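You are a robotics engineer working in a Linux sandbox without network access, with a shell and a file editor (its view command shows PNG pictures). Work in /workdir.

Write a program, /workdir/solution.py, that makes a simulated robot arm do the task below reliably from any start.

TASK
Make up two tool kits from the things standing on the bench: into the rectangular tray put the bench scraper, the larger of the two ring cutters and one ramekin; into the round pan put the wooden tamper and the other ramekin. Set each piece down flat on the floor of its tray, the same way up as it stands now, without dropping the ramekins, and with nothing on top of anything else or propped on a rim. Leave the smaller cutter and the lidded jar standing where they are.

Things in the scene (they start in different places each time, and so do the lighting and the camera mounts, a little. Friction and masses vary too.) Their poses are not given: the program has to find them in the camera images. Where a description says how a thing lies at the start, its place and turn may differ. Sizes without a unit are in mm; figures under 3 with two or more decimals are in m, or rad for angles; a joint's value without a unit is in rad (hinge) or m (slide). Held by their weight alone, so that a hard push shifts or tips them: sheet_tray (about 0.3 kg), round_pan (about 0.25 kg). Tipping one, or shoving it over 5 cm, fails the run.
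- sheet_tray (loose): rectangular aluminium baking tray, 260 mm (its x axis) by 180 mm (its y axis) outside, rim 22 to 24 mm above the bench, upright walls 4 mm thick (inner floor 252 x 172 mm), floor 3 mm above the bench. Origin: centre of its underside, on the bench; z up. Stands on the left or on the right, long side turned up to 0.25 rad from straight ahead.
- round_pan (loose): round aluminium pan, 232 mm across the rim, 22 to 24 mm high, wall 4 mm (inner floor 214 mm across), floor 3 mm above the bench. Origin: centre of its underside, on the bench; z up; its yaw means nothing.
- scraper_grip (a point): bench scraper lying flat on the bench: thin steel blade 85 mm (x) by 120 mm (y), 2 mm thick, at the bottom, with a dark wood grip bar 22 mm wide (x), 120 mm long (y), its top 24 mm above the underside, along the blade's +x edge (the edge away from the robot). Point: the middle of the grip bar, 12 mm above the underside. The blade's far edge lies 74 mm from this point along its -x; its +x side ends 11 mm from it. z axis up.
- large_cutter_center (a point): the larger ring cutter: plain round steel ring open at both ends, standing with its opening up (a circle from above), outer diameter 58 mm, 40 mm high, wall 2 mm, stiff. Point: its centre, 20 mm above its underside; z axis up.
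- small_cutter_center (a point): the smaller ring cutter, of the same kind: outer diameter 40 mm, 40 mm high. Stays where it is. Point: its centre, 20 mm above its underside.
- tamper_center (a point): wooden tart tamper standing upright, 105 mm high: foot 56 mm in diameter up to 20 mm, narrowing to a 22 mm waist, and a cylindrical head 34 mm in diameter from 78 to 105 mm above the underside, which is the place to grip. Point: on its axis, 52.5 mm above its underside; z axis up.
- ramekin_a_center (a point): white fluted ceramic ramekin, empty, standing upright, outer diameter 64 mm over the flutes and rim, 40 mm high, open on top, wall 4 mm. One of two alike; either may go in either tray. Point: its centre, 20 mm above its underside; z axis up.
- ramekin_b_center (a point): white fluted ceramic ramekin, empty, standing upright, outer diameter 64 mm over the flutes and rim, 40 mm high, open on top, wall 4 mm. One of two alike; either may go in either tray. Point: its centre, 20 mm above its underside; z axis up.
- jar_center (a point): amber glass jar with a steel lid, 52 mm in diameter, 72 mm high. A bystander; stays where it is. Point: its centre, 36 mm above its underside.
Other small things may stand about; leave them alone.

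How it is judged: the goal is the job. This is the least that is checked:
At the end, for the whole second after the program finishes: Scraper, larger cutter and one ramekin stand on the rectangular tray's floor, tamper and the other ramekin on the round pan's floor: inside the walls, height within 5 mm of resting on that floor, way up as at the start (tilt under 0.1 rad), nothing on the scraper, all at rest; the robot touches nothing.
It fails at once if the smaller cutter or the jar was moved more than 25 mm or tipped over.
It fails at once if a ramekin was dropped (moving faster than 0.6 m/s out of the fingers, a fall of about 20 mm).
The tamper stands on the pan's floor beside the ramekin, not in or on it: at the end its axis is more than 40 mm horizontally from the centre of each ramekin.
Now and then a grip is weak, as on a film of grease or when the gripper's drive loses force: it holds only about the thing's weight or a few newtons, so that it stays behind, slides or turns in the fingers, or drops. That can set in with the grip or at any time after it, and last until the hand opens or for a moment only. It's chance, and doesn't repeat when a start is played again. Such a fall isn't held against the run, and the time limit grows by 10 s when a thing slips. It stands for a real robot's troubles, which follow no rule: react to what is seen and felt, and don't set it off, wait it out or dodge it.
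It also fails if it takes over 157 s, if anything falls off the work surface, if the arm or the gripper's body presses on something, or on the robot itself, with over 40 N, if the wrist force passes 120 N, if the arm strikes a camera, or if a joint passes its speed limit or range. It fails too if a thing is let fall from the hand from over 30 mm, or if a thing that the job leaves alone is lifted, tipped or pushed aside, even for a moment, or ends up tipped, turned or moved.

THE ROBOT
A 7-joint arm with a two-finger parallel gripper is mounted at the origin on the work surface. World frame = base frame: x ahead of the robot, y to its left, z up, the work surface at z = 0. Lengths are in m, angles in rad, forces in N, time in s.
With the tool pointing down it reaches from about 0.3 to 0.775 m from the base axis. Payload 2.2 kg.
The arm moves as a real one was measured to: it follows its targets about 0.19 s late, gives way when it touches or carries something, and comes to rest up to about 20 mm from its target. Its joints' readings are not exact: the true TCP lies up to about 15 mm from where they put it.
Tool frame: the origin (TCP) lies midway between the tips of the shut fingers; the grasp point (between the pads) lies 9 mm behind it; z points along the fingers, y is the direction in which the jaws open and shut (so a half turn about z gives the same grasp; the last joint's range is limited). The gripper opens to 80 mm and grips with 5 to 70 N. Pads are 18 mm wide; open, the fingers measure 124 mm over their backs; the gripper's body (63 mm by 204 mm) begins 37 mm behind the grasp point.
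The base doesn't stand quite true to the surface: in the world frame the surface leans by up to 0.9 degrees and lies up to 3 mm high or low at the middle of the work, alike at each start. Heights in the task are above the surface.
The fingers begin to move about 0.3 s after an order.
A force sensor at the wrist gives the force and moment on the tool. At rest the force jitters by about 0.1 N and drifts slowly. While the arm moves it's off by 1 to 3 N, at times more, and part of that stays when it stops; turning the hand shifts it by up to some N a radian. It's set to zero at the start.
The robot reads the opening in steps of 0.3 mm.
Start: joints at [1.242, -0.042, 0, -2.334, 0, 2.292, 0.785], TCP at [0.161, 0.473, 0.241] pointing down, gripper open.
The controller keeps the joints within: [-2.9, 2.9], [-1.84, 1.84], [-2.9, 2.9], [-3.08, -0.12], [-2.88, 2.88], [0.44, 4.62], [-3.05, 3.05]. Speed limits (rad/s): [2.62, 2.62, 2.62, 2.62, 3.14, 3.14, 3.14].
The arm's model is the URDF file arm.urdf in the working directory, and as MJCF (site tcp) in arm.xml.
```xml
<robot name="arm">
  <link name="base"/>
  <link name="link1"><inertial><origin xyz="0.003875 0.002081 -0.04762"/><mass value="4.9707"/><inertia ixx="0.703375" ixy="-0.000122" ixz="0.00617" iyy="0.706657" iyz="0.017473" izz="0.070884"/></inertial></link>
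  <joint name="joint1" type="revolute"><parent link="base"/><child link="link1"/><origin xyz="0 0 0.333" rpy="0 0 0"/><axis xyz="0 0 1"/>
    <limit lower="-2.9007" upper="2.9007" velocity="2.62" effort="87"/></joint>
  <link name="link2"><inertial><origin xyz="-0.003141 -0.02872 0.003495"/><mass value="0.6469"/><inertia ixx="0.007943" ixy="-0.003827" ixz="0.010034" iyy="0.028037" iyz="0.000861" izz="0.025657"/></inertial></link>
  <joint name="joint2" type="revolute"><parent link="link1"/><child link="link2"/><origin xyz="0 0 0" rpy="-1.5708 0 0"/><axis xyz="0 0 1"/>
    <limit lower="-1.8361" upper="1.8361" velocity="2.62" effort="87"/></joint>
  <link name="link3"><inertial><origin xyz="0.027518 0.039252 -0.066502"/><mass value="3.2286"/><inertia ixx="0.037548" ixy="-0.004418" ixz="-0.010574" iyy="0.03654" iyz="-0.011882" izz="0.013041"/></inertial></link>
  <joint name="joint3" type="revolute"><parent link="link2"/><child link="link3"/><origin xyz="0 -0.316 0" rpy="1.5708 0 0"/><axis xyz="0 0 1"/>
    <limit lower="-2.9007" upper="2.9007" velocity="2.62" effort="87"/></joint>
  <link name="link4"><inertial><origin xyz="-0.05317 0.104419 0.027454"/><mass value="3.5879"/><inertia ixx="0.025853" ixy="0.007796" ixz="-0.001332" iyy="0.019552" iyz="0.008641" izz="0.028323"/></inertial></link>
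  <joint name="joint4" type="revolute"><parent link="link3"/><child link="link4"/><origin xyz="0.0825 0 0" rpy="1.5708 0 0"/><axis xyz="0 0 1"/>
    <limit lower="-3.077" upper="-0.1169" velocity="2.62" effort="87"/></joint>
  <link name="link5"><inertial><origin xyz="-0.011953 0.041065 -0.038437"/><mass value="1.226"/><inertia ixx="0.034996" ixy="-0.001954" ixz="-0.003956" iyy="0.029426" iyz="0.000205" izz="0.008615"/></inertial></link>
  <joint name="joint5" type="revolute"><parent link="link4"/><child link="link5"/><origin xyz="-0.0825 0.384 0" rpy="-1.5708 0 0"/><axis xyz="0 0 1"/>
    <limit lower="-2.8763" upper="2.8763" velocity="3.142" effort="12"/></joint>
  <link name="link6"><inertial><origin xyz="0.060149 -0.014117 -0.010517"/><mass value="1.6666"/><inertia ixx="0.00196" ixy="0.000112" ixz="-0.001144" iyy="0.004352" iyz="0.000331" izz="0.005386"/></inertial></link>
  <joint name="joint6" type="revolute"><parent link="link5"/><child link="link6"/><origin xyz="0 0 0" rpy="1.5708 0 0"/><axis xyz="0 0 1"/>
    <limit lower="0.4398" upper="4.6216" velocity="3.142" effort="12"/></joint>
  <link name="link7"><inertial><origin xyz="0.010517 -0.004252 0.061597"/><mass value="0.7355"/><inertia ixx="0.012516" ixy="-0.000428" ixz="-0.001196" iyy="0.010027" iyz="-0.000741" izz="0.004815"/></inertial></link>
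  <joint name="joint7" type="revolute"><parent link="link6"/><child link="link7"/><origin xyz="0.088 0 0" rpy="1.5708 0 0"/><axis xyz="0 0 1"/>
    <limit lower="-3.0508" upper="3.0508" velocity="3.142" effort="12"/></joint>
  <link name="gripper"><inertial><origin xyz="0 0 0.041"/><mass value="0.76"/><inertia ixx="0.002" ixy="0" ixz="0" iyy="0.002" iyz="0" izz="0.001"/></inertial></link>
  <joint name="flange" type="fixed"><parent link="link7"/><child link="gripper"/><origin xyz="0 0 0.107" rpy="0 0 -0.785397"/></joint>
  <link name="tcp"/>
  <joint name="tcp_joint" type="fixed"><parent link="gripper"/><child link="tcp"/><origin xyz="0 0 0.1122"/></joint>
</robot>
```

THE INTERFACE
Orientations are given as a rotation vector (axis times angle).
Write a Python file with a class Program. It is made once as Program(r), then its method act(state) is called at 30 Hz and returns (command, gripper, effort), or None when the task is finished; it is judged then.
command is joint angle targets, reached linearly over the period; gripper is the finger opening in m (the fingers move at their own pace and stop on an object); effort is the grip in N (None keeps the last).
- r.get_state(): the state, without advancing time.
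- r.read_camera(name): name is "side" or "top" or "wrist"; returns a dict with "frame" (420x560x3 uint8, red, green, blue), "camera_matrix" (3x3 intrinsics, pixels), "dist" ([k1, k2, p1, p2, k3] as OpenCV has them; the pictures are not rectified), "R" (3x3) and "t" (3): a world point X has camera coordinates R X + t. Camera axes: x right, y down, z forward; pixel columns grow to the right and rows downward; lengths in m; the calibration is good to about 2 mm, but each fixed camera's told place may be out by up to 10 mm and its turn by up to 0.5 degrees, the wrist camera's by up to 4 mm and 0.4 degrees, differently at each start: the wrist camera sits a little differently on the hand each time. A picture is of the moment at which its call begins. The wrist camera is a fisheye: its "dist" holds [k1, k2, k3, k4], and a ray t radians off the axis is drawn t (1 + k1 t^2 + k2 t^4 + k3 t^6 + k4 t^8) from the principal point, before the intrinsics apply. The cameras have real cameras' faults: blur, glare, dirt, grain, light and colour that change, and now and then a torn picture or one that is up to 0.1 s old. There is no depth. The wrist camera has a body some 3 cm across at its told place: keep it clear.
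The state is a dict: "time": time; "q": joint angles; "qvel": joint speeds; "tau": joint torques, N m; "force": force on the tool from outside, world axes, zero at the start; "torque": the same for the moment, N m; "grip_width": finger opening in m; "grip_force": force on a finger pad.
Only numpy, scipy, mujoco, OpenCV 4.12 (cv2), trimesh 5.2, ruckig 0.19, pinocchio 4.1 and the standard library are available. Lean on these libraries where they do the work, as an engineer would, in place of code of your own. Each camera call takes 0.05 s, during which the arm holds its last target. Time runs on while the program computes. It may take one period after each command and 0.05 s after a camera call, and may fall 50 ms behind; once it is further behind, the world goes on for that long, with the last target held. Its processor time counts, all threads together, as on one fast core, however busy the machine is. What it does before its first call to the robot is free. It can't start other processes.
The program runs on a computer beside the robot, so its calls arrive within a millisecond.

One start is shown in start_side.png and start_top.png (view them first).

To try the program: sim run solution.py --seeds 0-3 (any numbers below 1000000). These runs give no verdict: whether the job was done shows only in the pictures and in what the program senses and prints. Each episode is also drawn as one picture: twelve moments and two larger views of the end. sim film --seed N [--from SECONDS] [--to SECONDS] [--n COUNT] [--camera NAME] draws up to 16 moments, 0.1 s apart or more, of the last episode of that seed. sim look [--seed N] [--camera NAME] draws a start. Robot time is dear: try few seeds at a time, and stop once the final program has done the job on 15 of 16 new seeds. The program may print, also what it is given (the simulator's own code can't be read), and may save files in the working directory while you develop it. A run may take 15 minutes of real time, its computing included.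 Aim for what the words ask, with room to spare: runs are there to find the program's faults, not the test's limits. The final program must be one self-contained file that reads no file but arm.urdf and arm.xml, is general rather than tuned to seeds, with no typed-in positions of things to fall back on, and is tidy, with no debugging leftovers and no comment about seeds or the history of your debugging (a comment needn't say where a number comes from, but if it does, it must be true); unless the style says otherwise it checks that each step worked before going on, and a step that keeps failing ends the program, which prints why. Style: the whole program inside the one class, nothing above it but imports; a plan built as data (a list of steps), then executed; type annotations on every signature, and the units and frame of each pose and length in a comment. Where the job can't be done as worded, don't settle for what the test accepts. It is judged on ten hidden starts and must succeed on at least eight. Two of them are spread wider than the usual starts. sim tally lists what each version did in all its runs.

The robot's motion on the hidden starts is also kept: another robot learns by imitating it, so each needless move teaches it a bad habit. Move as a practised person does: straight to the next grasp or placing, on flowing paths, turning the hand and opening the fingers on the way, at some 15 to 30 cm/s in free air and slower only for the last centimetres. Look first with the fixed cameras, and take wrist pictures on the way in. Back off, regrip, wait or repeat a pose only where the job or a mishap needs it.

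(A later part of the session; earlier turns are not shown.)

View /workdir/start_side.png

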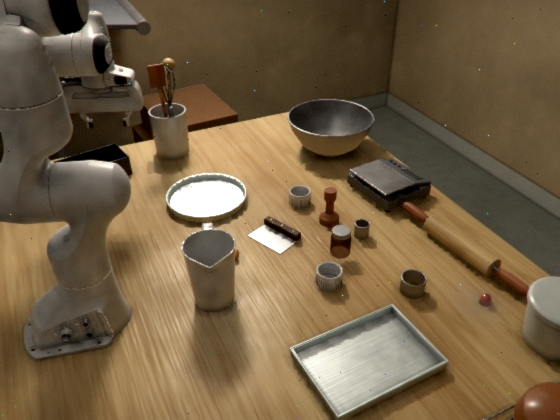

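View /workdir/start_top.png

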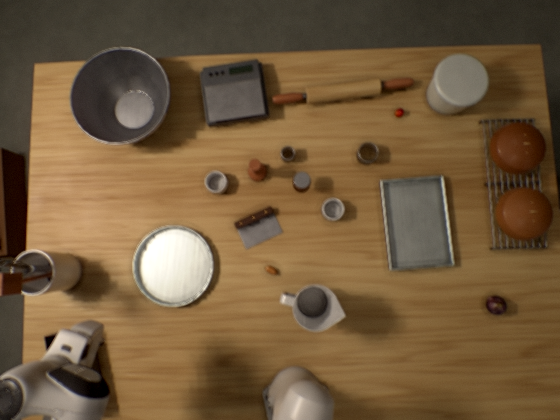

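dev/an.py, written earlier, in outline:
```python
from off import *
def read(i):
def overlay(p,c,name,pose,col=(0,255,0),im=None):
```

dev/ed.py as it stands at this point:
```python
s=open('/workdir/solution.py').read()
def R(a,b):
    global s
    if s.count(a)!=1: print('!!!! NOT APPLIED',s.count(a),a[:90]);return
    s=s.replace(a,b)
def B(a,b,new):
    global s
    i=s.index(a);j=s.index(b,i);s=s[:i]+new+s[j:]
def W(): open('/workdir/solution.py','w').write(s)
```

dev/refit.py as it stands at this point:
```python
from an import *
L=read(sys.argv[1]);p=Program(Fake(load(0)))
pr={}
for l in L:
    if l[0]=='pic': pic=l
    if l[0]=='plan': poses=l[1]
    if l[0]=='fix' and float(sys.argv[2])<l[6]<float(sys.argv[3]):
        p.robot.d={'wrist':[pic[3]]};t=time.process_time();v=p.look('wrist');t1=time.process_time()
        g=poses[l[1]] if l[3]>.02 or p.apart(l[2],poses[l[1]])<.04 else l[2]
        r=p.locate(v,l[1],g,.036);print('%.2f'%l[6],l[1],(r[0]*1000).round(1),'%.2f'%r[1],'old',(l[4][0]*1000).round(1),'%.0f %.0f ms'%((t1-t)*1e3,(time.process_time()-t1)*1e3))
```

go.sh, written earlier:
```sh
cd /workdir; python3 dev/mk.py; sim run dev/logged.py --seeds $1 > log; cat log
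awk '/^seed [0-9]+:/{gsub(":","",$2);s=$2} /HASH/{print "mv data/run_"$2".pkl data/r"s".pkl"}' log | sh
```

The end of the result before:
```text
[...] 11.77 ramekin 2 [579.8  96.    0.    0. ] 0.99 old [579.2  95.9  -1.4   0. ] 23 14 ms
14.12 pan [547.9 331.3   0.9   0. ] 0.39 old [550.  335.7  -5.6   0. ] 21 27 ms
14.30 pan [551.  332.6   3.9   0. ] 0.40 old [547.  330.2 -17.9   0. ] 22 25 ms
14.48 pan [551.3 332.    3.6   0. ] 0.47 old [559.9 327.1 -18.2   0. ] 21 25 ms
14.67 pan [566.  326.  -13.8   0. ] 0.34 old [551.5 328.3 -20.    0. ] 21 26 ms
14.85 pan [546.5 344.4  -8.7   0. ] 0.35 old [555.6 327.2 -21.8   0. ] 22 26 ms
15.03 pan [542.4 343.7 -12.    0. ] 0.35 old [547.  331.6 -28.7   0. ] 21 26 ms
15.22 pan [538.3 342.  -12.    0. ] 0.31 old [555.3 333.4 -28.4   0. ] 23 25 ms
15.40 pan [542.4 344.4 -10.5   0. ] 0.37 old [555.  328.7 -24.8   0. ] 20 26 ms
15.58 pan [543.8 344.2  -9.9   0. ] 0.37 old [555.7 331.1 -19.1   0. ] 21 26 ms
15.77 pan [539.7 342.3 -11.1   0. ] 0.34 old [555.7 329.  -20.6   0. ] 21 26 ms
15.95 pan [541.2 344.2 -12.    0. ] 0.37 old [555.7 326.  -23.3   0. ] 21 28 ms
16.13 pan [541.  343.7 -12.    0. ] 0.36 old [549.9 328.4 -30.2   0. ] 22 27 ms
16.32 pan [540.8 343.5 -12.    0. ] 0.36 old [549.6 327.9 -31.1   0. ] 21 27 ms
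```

```bash
cd /workdir/dev; cat > t1.py <<'E'
from an import *
L=read(0);p=Program(Fake(load(0)));ims=[]
for l in L:
    if l[0]=='pic' and l[1]=='wrist' and (14<l[2]['time']<15.5):
        p.robot.d={'wrist':[l[3]]};v=p.look('wrist');g=np.array([.5552,.332,.004,0]);r=p.locate(v,'pan',g,.012);print(r,p.match(v,'pan',g[None]))
        ims.append(overlay(p,l[3],'pan',r[0]))
ims=ims[3:8:2]+[np.uint8(v.sharp[...,[k]*3]*127+128) for k in range(3)]
sheet(ims,n=3,f=1)
E
python3 t1.py
```

View /workdir/pics/b.png

```text
(array([ 0.547,  0.331, -0.   ,  0.   ]), np.float32(0.3853224)) [0.265]
(array([0.551, 0.333, 0.004, 0.   ]), np.float32(0.403325)) [0.248]
(array([0.552, 0.332, 0.004, 0.   ]), np.float32(0.46952257)) [0.259]
(array([0.555, 0.344, 0.009, 0.   ]), np.float32(0.29794964)) [0.135]
(array([0.557, 0.337, 0.009, 0.   ]), np.float32(0.39210886)) [0.128]
(array([0.558, 0.337, 0.008, 0.   ]), np.float32(0.3341633)) [0.14]
(array([0.559, 0.34 , 0.009, 0.   ]), np.float32(0.30138916)) [0.127]
(array([0.557, 0.337, 0.007, 0.   ]), np.float32(0.4056447)) [0.194]
```

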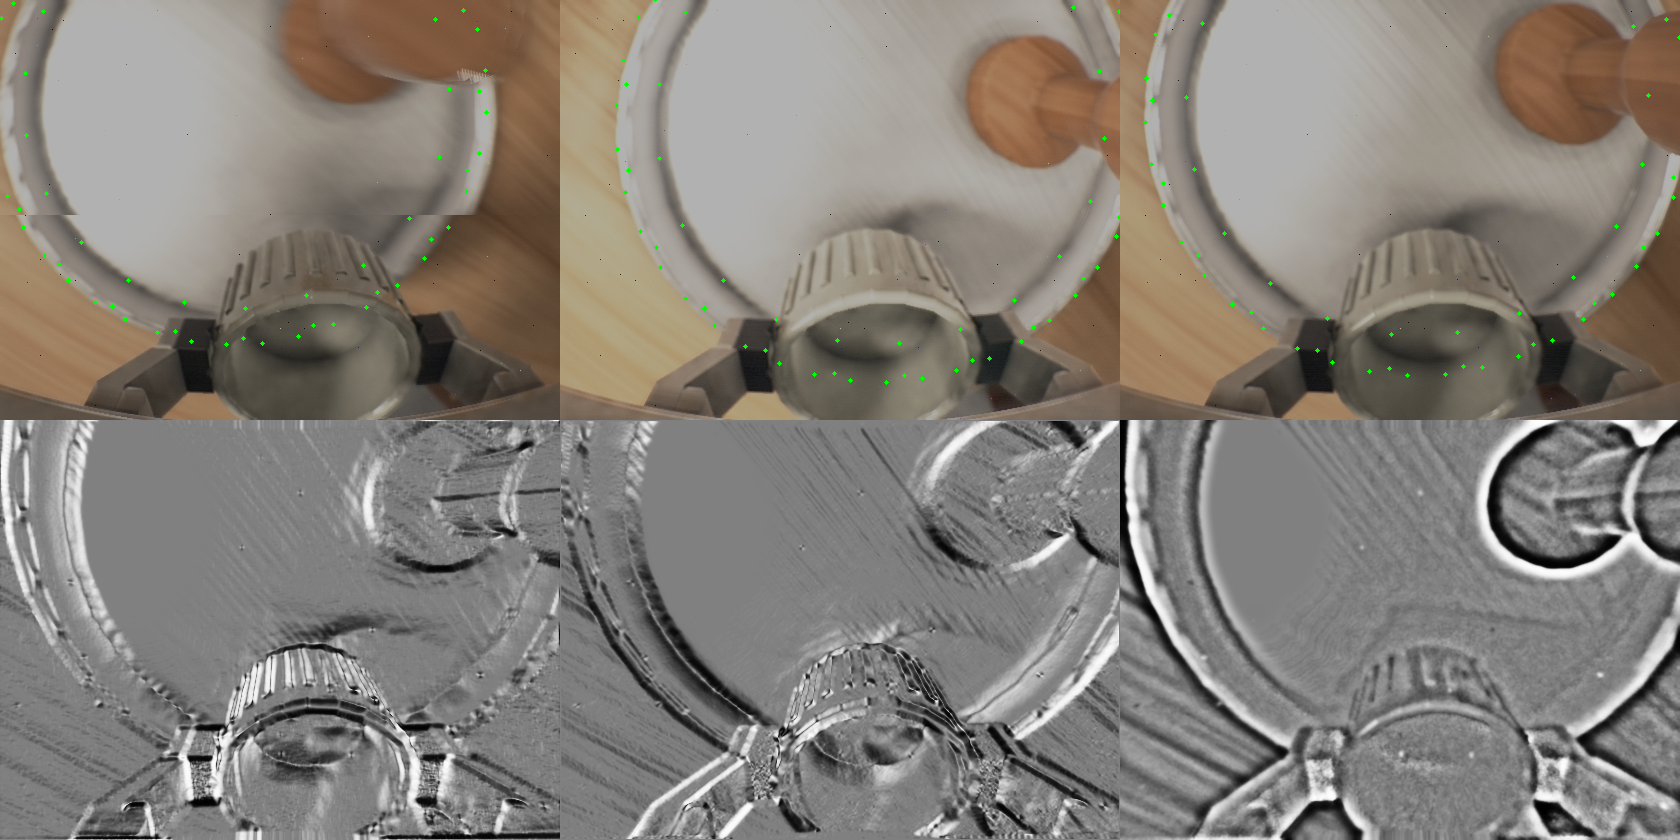

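```bash
cd /workdir/dev; python3 - <<'E'
from ed import *
R('(5, 5) if camera == "wrist" else (3, 3)','(7, 7) if camera == "wrist" else (3, 3)')
R('''        return (along / (du * du + dv * dv + 1e-9)).mean(1) + 0.5 * found[:, n:, 2] @ patches[:, 3]
''','''        score = (along / (du * du + dv * dv + 1e-9)).mean(1) + 0.5 * found[:, n:, 2] @ patches[:, 3]
        in_picture = (found[:, :n, 2] != 0).mean(1)
        return score / np.maximum(in_picture, 0.6)
''')
R('''        heights = [-0.012, 0.0, 0.012] if reach > 0.02 else [-0.005, 0.0, 0.005]
''','''        heights = np.arange(-2, 3) * (0.007 if reach > 0.02 else 0.004)
''')
R('''        starts = options[np.argsort(-self.match(view, name, options, soft=True))[:4]]
''','''        scores = self.match(view, name, options, soft=True).reshape(-1, len(heights))
        starts = options[scores.argmax(0) * len(heights) + np.arange(len(heights))]
''')
R('''        fixes: list[np.ndarray] = []
        crossing = locked = False
''','''        fixes: list[np.ndarray] = []
        known = step.anchor in self.WALL and step.anchor in self.offsets
        crossing, locked = False, known
''')
R('''                guess, reach = (seen, 0.012) if self.agree(fixes) else (expected, 0.036)
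''','''                guess, reach = expected, 0.012 if known else 0.033
                if self.agree(fixes):
                    guess, reach = seen, 0.012
''')
R("locked = close and left < 0.025","locked = known or (close and left < 0.025)")
R("SURE = 0.35","SURE = 0.4")
W()
E
OMP_NUM_THREADS=1 python3 refit.py 0 8 16.5; time sh go.sh 0-1
```

```text
8.08 pan [553.3 325.3   0.    0. ] 1.25 old [551.5 324.4  -0.9   0. ] 58 42 ms
8.27 pan [555.3 326.8   4.3   0. ] 1.31 old [554.5 326.2   4.8   0. ] 20 31 ms
8.45 pan [555.6 330.8   4.8   0. ] 0.95 old [556.3 330.4   4.7   0. ] 22 41 ms
8.63 pan [555.9 331.7   4.6   0. ] 0.90 old [558.3 331.9   5.3   0. ] 23 28 ms
8.82 pan [555.6 332.6   3.7   0. ] 0.96 old [554.6 334.    2.4   0. ] 16 30 ms
9.00 pan [555.  332.4   4.6   0. ] 0.98 old [554.7 333.3   3.8   0. ] 24 37 ms
9.18 pan [555.8 331.7   4.8   0. ] 0.98 old [554.9 333.    3.8   0. ] 22 38 ms
10.50 tamper [606.6 305.2   4.7   0. ] 0.92 old [606.7 305.5   5.    0. ] 22 26 ms
11.22 ramekin 2 [586.2  95.3   4.8   0. ] 0.91 old [587.1  96.9   6.8   0. ] 25 23 ms
11.40 ramekin 2 [584.6  95.6   5.3   0. ] 0.91 old [585.3  96.    6.8   0. ] 22 23 ms
11.58 ramekin 2 [580.9  94.2   0.    0. ] 1.00 old [580.1  93.9  -1.6   0. ] 25 22 ms
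11.77 ramekin 2 [579.8  95.8   0.    0. ] 0.99 old [579.2  95.9  -1.4   0. ] 25 22 ms
14.12 pan [548.1 331.4   1.6   0. ] 0.65 old [550.  335.7  -5.6   0. ] 24 44 ms
14.30 pan [550.5 332.4   3.1   0. ] 0.67 old [547.  330.2 -17.9   0. ] 22 41 ms
14.48 pan [550.8 331.2   2.4   0. ] 0.72 old [559.9 327.1 -18.2   0. ] 22 43 ms
14.67 pan [560.9 344.9  14.    0. ] 0.52 old [551.5 328.3 -20.    0. ] 24 38 ms
14.85 pan [554.3 335.6   7.    0. ] 0.61 old [555.6 327.2 -21.8   0. ] 20 38 ms
15.03 pan [553.  334.9   5.5   0. ] 0.61 old [547.  331.6 -28.7   0. ] 23 45 ms
15.22 pan [555.7 336.    7.    0. ] 0.54 old [555.3 333.4 -28.4   0. ] 24 51 ms
15.40 pan [554.  335.5   6.4   0. ] 0.66 old [555.  328.7 -24.8   0. ] 25 47 ms
15.58 pan [555. 336.   7.   0.] 0.62 old [555.7 331.1 -19.1   0. ] 26 49 ms
15.77 pan [554.1 335.4   7.    0. ] 0.63 old [555.7 329.  -20.6   0. ] 23 48 ms
15.95 pan [555.9 336.7   7.    0. ] 0.66 old [555.7 326.  -23.3   0. ] 21 42 ms
16.13 pan [555.9 336.7   7.    0. ] 0.64 old [549.9 328.4 -30.2   0. ] 23 51 ms
16.32 pan [555.9 336.7   7.    0. ] 0.66 old [549.6 327.9 -31.1   0. ] 30 56 ms
seed 0: ran (45.14 s, 0.41 s of it while the program computed)
  peaks (forces smoothed over 0.04 s; joint_speed as a share of its limit): {'wrist_N': 6.07, 'joint_speed': 0.47}
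  printed:
    HASH ad8c5c
    5.5 picked tamper w=33.1 off [  0. -15.  -0.] err [-0. -1.  0.  1. -1.]
    9.7 down eff 35 F 2.6 w=33.1 off [ 2. -9.  5.] err [ 1. -1. -3.  3.  1.]
          seen-slot [ 4. -4.  0.  0.]
    13.3 picked ramekin 2 w=60.9 off [-2. -5.  1.] err [-1. -1.  1.  2. -1.]
    16.8 down eff 35 F 15.4 w=60.9 off [ 1. -3.  7.] err [-0. -1. -4. -1.  1.]
          seen-slot [-0. -5. -8.  0.]
    21.1 picked ramekin 1 w=61.7 off [  0. -13.  -1.] err [-0.  1.  0. -1. -1.]
    24.7 down eff 35 F 7.8 w=61.7 off [ -2. -17.   6.] err [ 1.  1. -5. -6. -0.]
          seen-slot [ 4. -2. -4.  0.]
    29.8 picked scraper w=21.7 off [ 1. -5.  0.] err [-1. -0.  0.  3. -0.]
    34.2 down eff 35 F 3.1 w=21.7 off [ -4. -15.  12.] err [-1. -1. -9.  4.  0.]
          seen-slot [ 5. -3.  5. 23.]
    38.6 picked large cutter w=58.0 off [ 1. -9.  4.] err [-0. -1.  0.  7. -1.]
    42.6 down eff 35 F 4.1 w=58.0 off [  0. -13.   8.] err [-0. -1. -2. -0.  0.]
          seen-slot [ 2. -3. -3.  0.]
    Both kits are made up after 43.8 s.
seed 1: ran (23.73 s, 0.32 s of it while the program computed)
  peaks (forces smoothed over 0.04 s; joint_speed as a share of its limit): {'wrist_N': 1.66, 'joint_speed': 0.35}
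  printed:
    HASH 4b1866
    5.5 picked tamper w=33.1 off [ 13. -24.  -1.] err [-0. -1. -1.  4. -2.]
    6.0 s, place tamper: it slipped out of the jaws.
    16.4 s, pick tamper: the wrist camera did not find it.
    19.4 s, pick tamper: the jaws stopped at 1 mm.
    22.4 s, pick tamper: the jaws stopped at 1 mm.
    Stopped: the tamper failed 4 times.
seed 0 drawn, picture: /workdir/pics/film_20_0.png
seed 1 drawn, picture: /workdir/pics/film_20_1.png
2 run

real	2m40.511s
user	0m0.139s
sys	0m0.064s
```

```bash
cd /workdir/dev; python3 an.py 1 3 20 v | head -40; cp ../pics/a.png ../pics/a1.png; cp ../pics/b.png ../pics/b1.png; python3 an.py 0 21 45 v
```

View /workdir/pics/film_20_0.png

View /workdir/pics/a.png

View /workdir/pics/b.png

View /workdir/pics/b1.png

```text
3.65 tamper 0.033 [ 653.6 -250.    -7.4    0. ] 0.25 [ 0.549 -0.114  0.141]
3.83 tamper 0.033 [ 650.3 -243.3    1.3    0. ] 0.41 [ 0.574 -0.152  0.135]
4.02 tamper 0.033 [ 648.1 -243.4   -3.2    0. ] 0.50 [ 0.6   -0.189  0.134]
4.20 tamper 0.012 [ 646.5 -241.    -2.     0. ] 0.56 [ 0.626 -0.222  0.132]
4.38 tamper 0.012 [ 648. -241.    1.    0.] 0.56 [ 0.644 -0.241  0.126]
7.27 tamper 0.006 [ 697.9 -138.5   13.7    0. ] 0.73 [ 0.634 -0.252  0.19 ]
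7.27 tamper 0.006 [ 697.8 -138.8   14.1    0. ] 0.74 [ 0.634 -0.252  0.19 ]
7.27 tamper 0.006 [ 648.1 -243.4   -2.8    0. ] 0.67 [ 0.634 -0.252  0.19 ]
7.27 tamper 0.006 [ 649.  -243.8   -1.7    0. ] 0.67 [ 0.634 -0.252  0.19 ]
7.27 tamper 0.006 [ 648.1 -243.4   -2.9    0. ] 0.67 [ 0.634 -0.252  0.19 ]
7.27 tamper 0.006 [ 697.6 -137.9   12.9    0. ] 0.73 [ 0.634 -0.252  0.19 ]
7.35 tamper 0.033 [ 698.7 -138.1   14.2    0. ] 0.75 [ 0.637 -0.25   0.19 ]
7.53 tamper 0.033 [ 699.  -137.    13.3    0. ] 0.75 [ 0.638 -0.249  0.19 ]
7.72 tamper 0.012 [ 701.8 -133.6   12.7    0. ] 0.74 [ 0.646 -0.24   0.189]
7.90 tamper 0.012 [ 707.1 -124.1   11.7    0. ] 0.75 [ 0.661 -0.211  0.184]
8.08 tamper 0.033 [ 713.  -112.3    9.9    0. ] 0.77 [ 0.676 -0.173  0.17 ]
8.27 tamper 0.033 [ 717.9 -101.7    3.9    0. ] 0.81 [ 0.692 -0.144  0.153]
8.45 tamper 0.033 [ 724.2 -100.9    7.2    0. ] 0.60 [ 0.701 -0.13   0.14 ]
8.63 tamper 0.033 [ 735.9 -102.8   21.1    0. ] 0.39 [ 0.709 -0.118  0.139]
8.82 tamper 0.033 [ 695.9 -131.4   36.8    0. ] 0.27 [ 0.714 -0.106  0.136]
9.00 tamper 0.033 [ 693.  -129.6   25.     0. ] 0.30 [ 0.718 -0.101  0.131]
9.18 tamper 0.033 [ 691.  -129.7   21.6    0. ] 0.29 [ 0.717 -0.101  0.129]
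9.37 tamper 0.033 [ 690.5 -130.1   21.     0. ] 0.28 [ 0.717 -0.101  0.129]
9.55 tamper 0.033 [ 692.4 -129.4   23.2    0. ] 0.29 [ 0.717 -0.101  0.129]
9.73 tamper 0.033 [ 691.5 -129.5   22.5    0. ] 0.29 [ 0.717 -0.101  0.129]
9.92 tamper 0.033 [ 691.2 -129.7   21.8    0. ] 0.30 [ 0.717 -0.101  0.129]
10.10 tamper 0.033 [ 692.  -129.4   23.3    0. ] 0.29 [ 0.717 -0.101  0.129]
10.28 tamper 0.033 [ 691.2 -129.7   21.8    0. ] 0.29 [ 0.717 -0.101  0.129]
10.47 tamper 0.033 [ 691.  -129.7   21.6    0. ] 0.28 [ 0.717 -0.101  0.129]
10.65 tamper 0.033 [ 691.2 -129.7   21.8    0. ] 0.28 [ 0.717 -0.101  0.129]
10.83 tamper 0.033 [ 692.4 -129.3   23.8    0. ] 0.28 [ 0.717 -0.101  0.129]
11.02 tamper 0.033 [ 691.2 -129.7   21.8    0. ] 0.28 [ 0.717 -0.101  0.129]
11.20 tamper 0.033 [ 691.9 -129.6   22.3    0. ] 0.29 [ 0.717 -0.101  0.129]
11.38 tamper 0.033 [ 692.  -129.5   22.7    0. ] 0.29 [ 0.717 -0.101  0.129]
11.57 tamper 0.033 [ 680.4 -133.3   10.     0. ] 0.28 [ 0.717 -0.101  0.129]
11.75 tamper 0.033 [ 691.2 -129.7   21.8    0. ] 0.28 [ 0.717 -0.101  0.129]
11.93 tamper 0.033 [ 691.7 -129.4   23.3    0. ] 0.29 [ 0.717 -0.101  0.129]
12.12 tamper 0.033 [ 691.6 -129.6   22.3    0. ] 0.29 [ 0.717 -0.101  0.129]
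12.30 tamper 0.033 [ 691.2 -129.7   21.8    0. ] 0.29 [ 0.717 -0.101  0.129]
12.48 tamper 0.033 [ 686.6 -131.3   17.     0. ] 0.28 [ 0.717 -0.101  0.129]
22.52 tray 0.033 [ 529.5 -421.1  -14.6 -261.2] 0.51 [ 0.531 -0.325  0.079]
22.71 tray 0.033 [ 537.8 -417.2    7.9 -258.8] 0.79 [ 0.54  -0.37   0.077]
22.89 tray 0.033 [ 535.4 -420.6    6.4 -261.2] 0.64 [ 0.547 -0.415  0.075]
23.07 tray 0.012 [ 534.8 -421.5    6.5 -250.4] 0.77 [ 0.552 -0.451  0.068]
23.26 tray 0.012 [ 534.9 -422.7    6.5 -234.2] 0.66 [ 0.558 -0.465  0.063]
25.38 ramekin 1 0.012 [ 567.  -467.8    5.6 -242. ] 0.51 [ 0.565 -0.467  0.033]
27.49 scraper 0.033 [ 481.6  118.    13.5 -339.2] 0.37 [ 0.498 -0.031  0.068]
27.68 scraper 0.033 [ 484.2  111.2  -12.6 -348.8] 0.54 [0.492 0.015 0.066]
27.86 scraper 0.033 [ 474.8  124.4    1.2 -356. ] 0.68 [0.485 0.061 0.063]
28.04 scraper 0.033 [ 472.2  127.2   -5.1 -348.8] 0.62 [0.481 0.098 0.057]
28.23 scraper 0.033 [ 474.3  125.6    0.9 -329.6] 0.74 [0.479 0.113 0.048]
28.41 scraper 0.033 [ 473.9  125.6    0.3 -333.2] 0.69 [0.478 0.114 0.045]
28.59 scraper 0.012 [ 474.   125.7   -0.1 -336.2] 0.68 [0.476 0.116 0.046]
32.04 tray 0.012 [ 546.8 -412.9    3.3 -291.2] 0.30 [ 0.494 -0.26   0.085]
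32.23 tray 0.012 [ 528.6 -404.7   15.4 -267.2] 0.29 [ 0.496 -0.307  0.082]
32.41 tray 0.012 [ 543.4 -419.5   -5.1 -251.6] 0.36 [ 0.498 -0.354  0.083]
32.59 tray 0.012 [ 531.4 -417.6   17.5 -252.8] 0.56 [ 0.5   -0.391  0.08 ]
34.91 scraper 0.012 [ 506.5 -406.6   19.9 -219.2] 0.59 [ 0.503 -0.405  0.021]
36.49 large cutter 0.033 [696.4 -26.2  -1.    0. ] 0.85 [ 0.621 -0.158  0.116]
36.67 large cutter 0.033 [695.8 -27.5   5.    0. ] 0.79 [ 0.64  -0.117  0.115]
36.86 large cutter 0.033 [700.1 -27.8  12.8   0. ] 0.83 [ 0.66  -0.077  0.115]
37.04 large cutter 0.033 [699.2 -26.2  10.7   0. ] 1.01 [ 0.681 -0.042  0.108]
37.23 large cutter 0.012 [697.4 -23.7   4.1   0. ] 1.16 [ 0.694 -0.027  0.089]
37.41 large cutter 0.033 [697.  -23.    3.6   0. ] 1.17 [ 0.695 -0.026  0.072]
40.69 tray 0.012 [ 542.7 -407.8   16.  -234.8] 0.30 [ 0.652 -0.262  0.089]
40.88 tray 0.012 [ 537.8 -412.     7.1 -275.6] 0.37 [ 0.644 -0.308  0.089]
41.06 tray 0.012 [ 537.6 -418.2    4.  -242. ] 0.60 [ 0.636 -0.352  0.087]
41.24 tray 0.012 [ 537.  -416.6   12.  -250.4] 0.87 [ 0.627 -0.387  0.084]
43.26 large cutter 0.012 [ 625.  -402.5    7.9 -242. ] 0.43 [ 0.624 -0.4    0.037]
```

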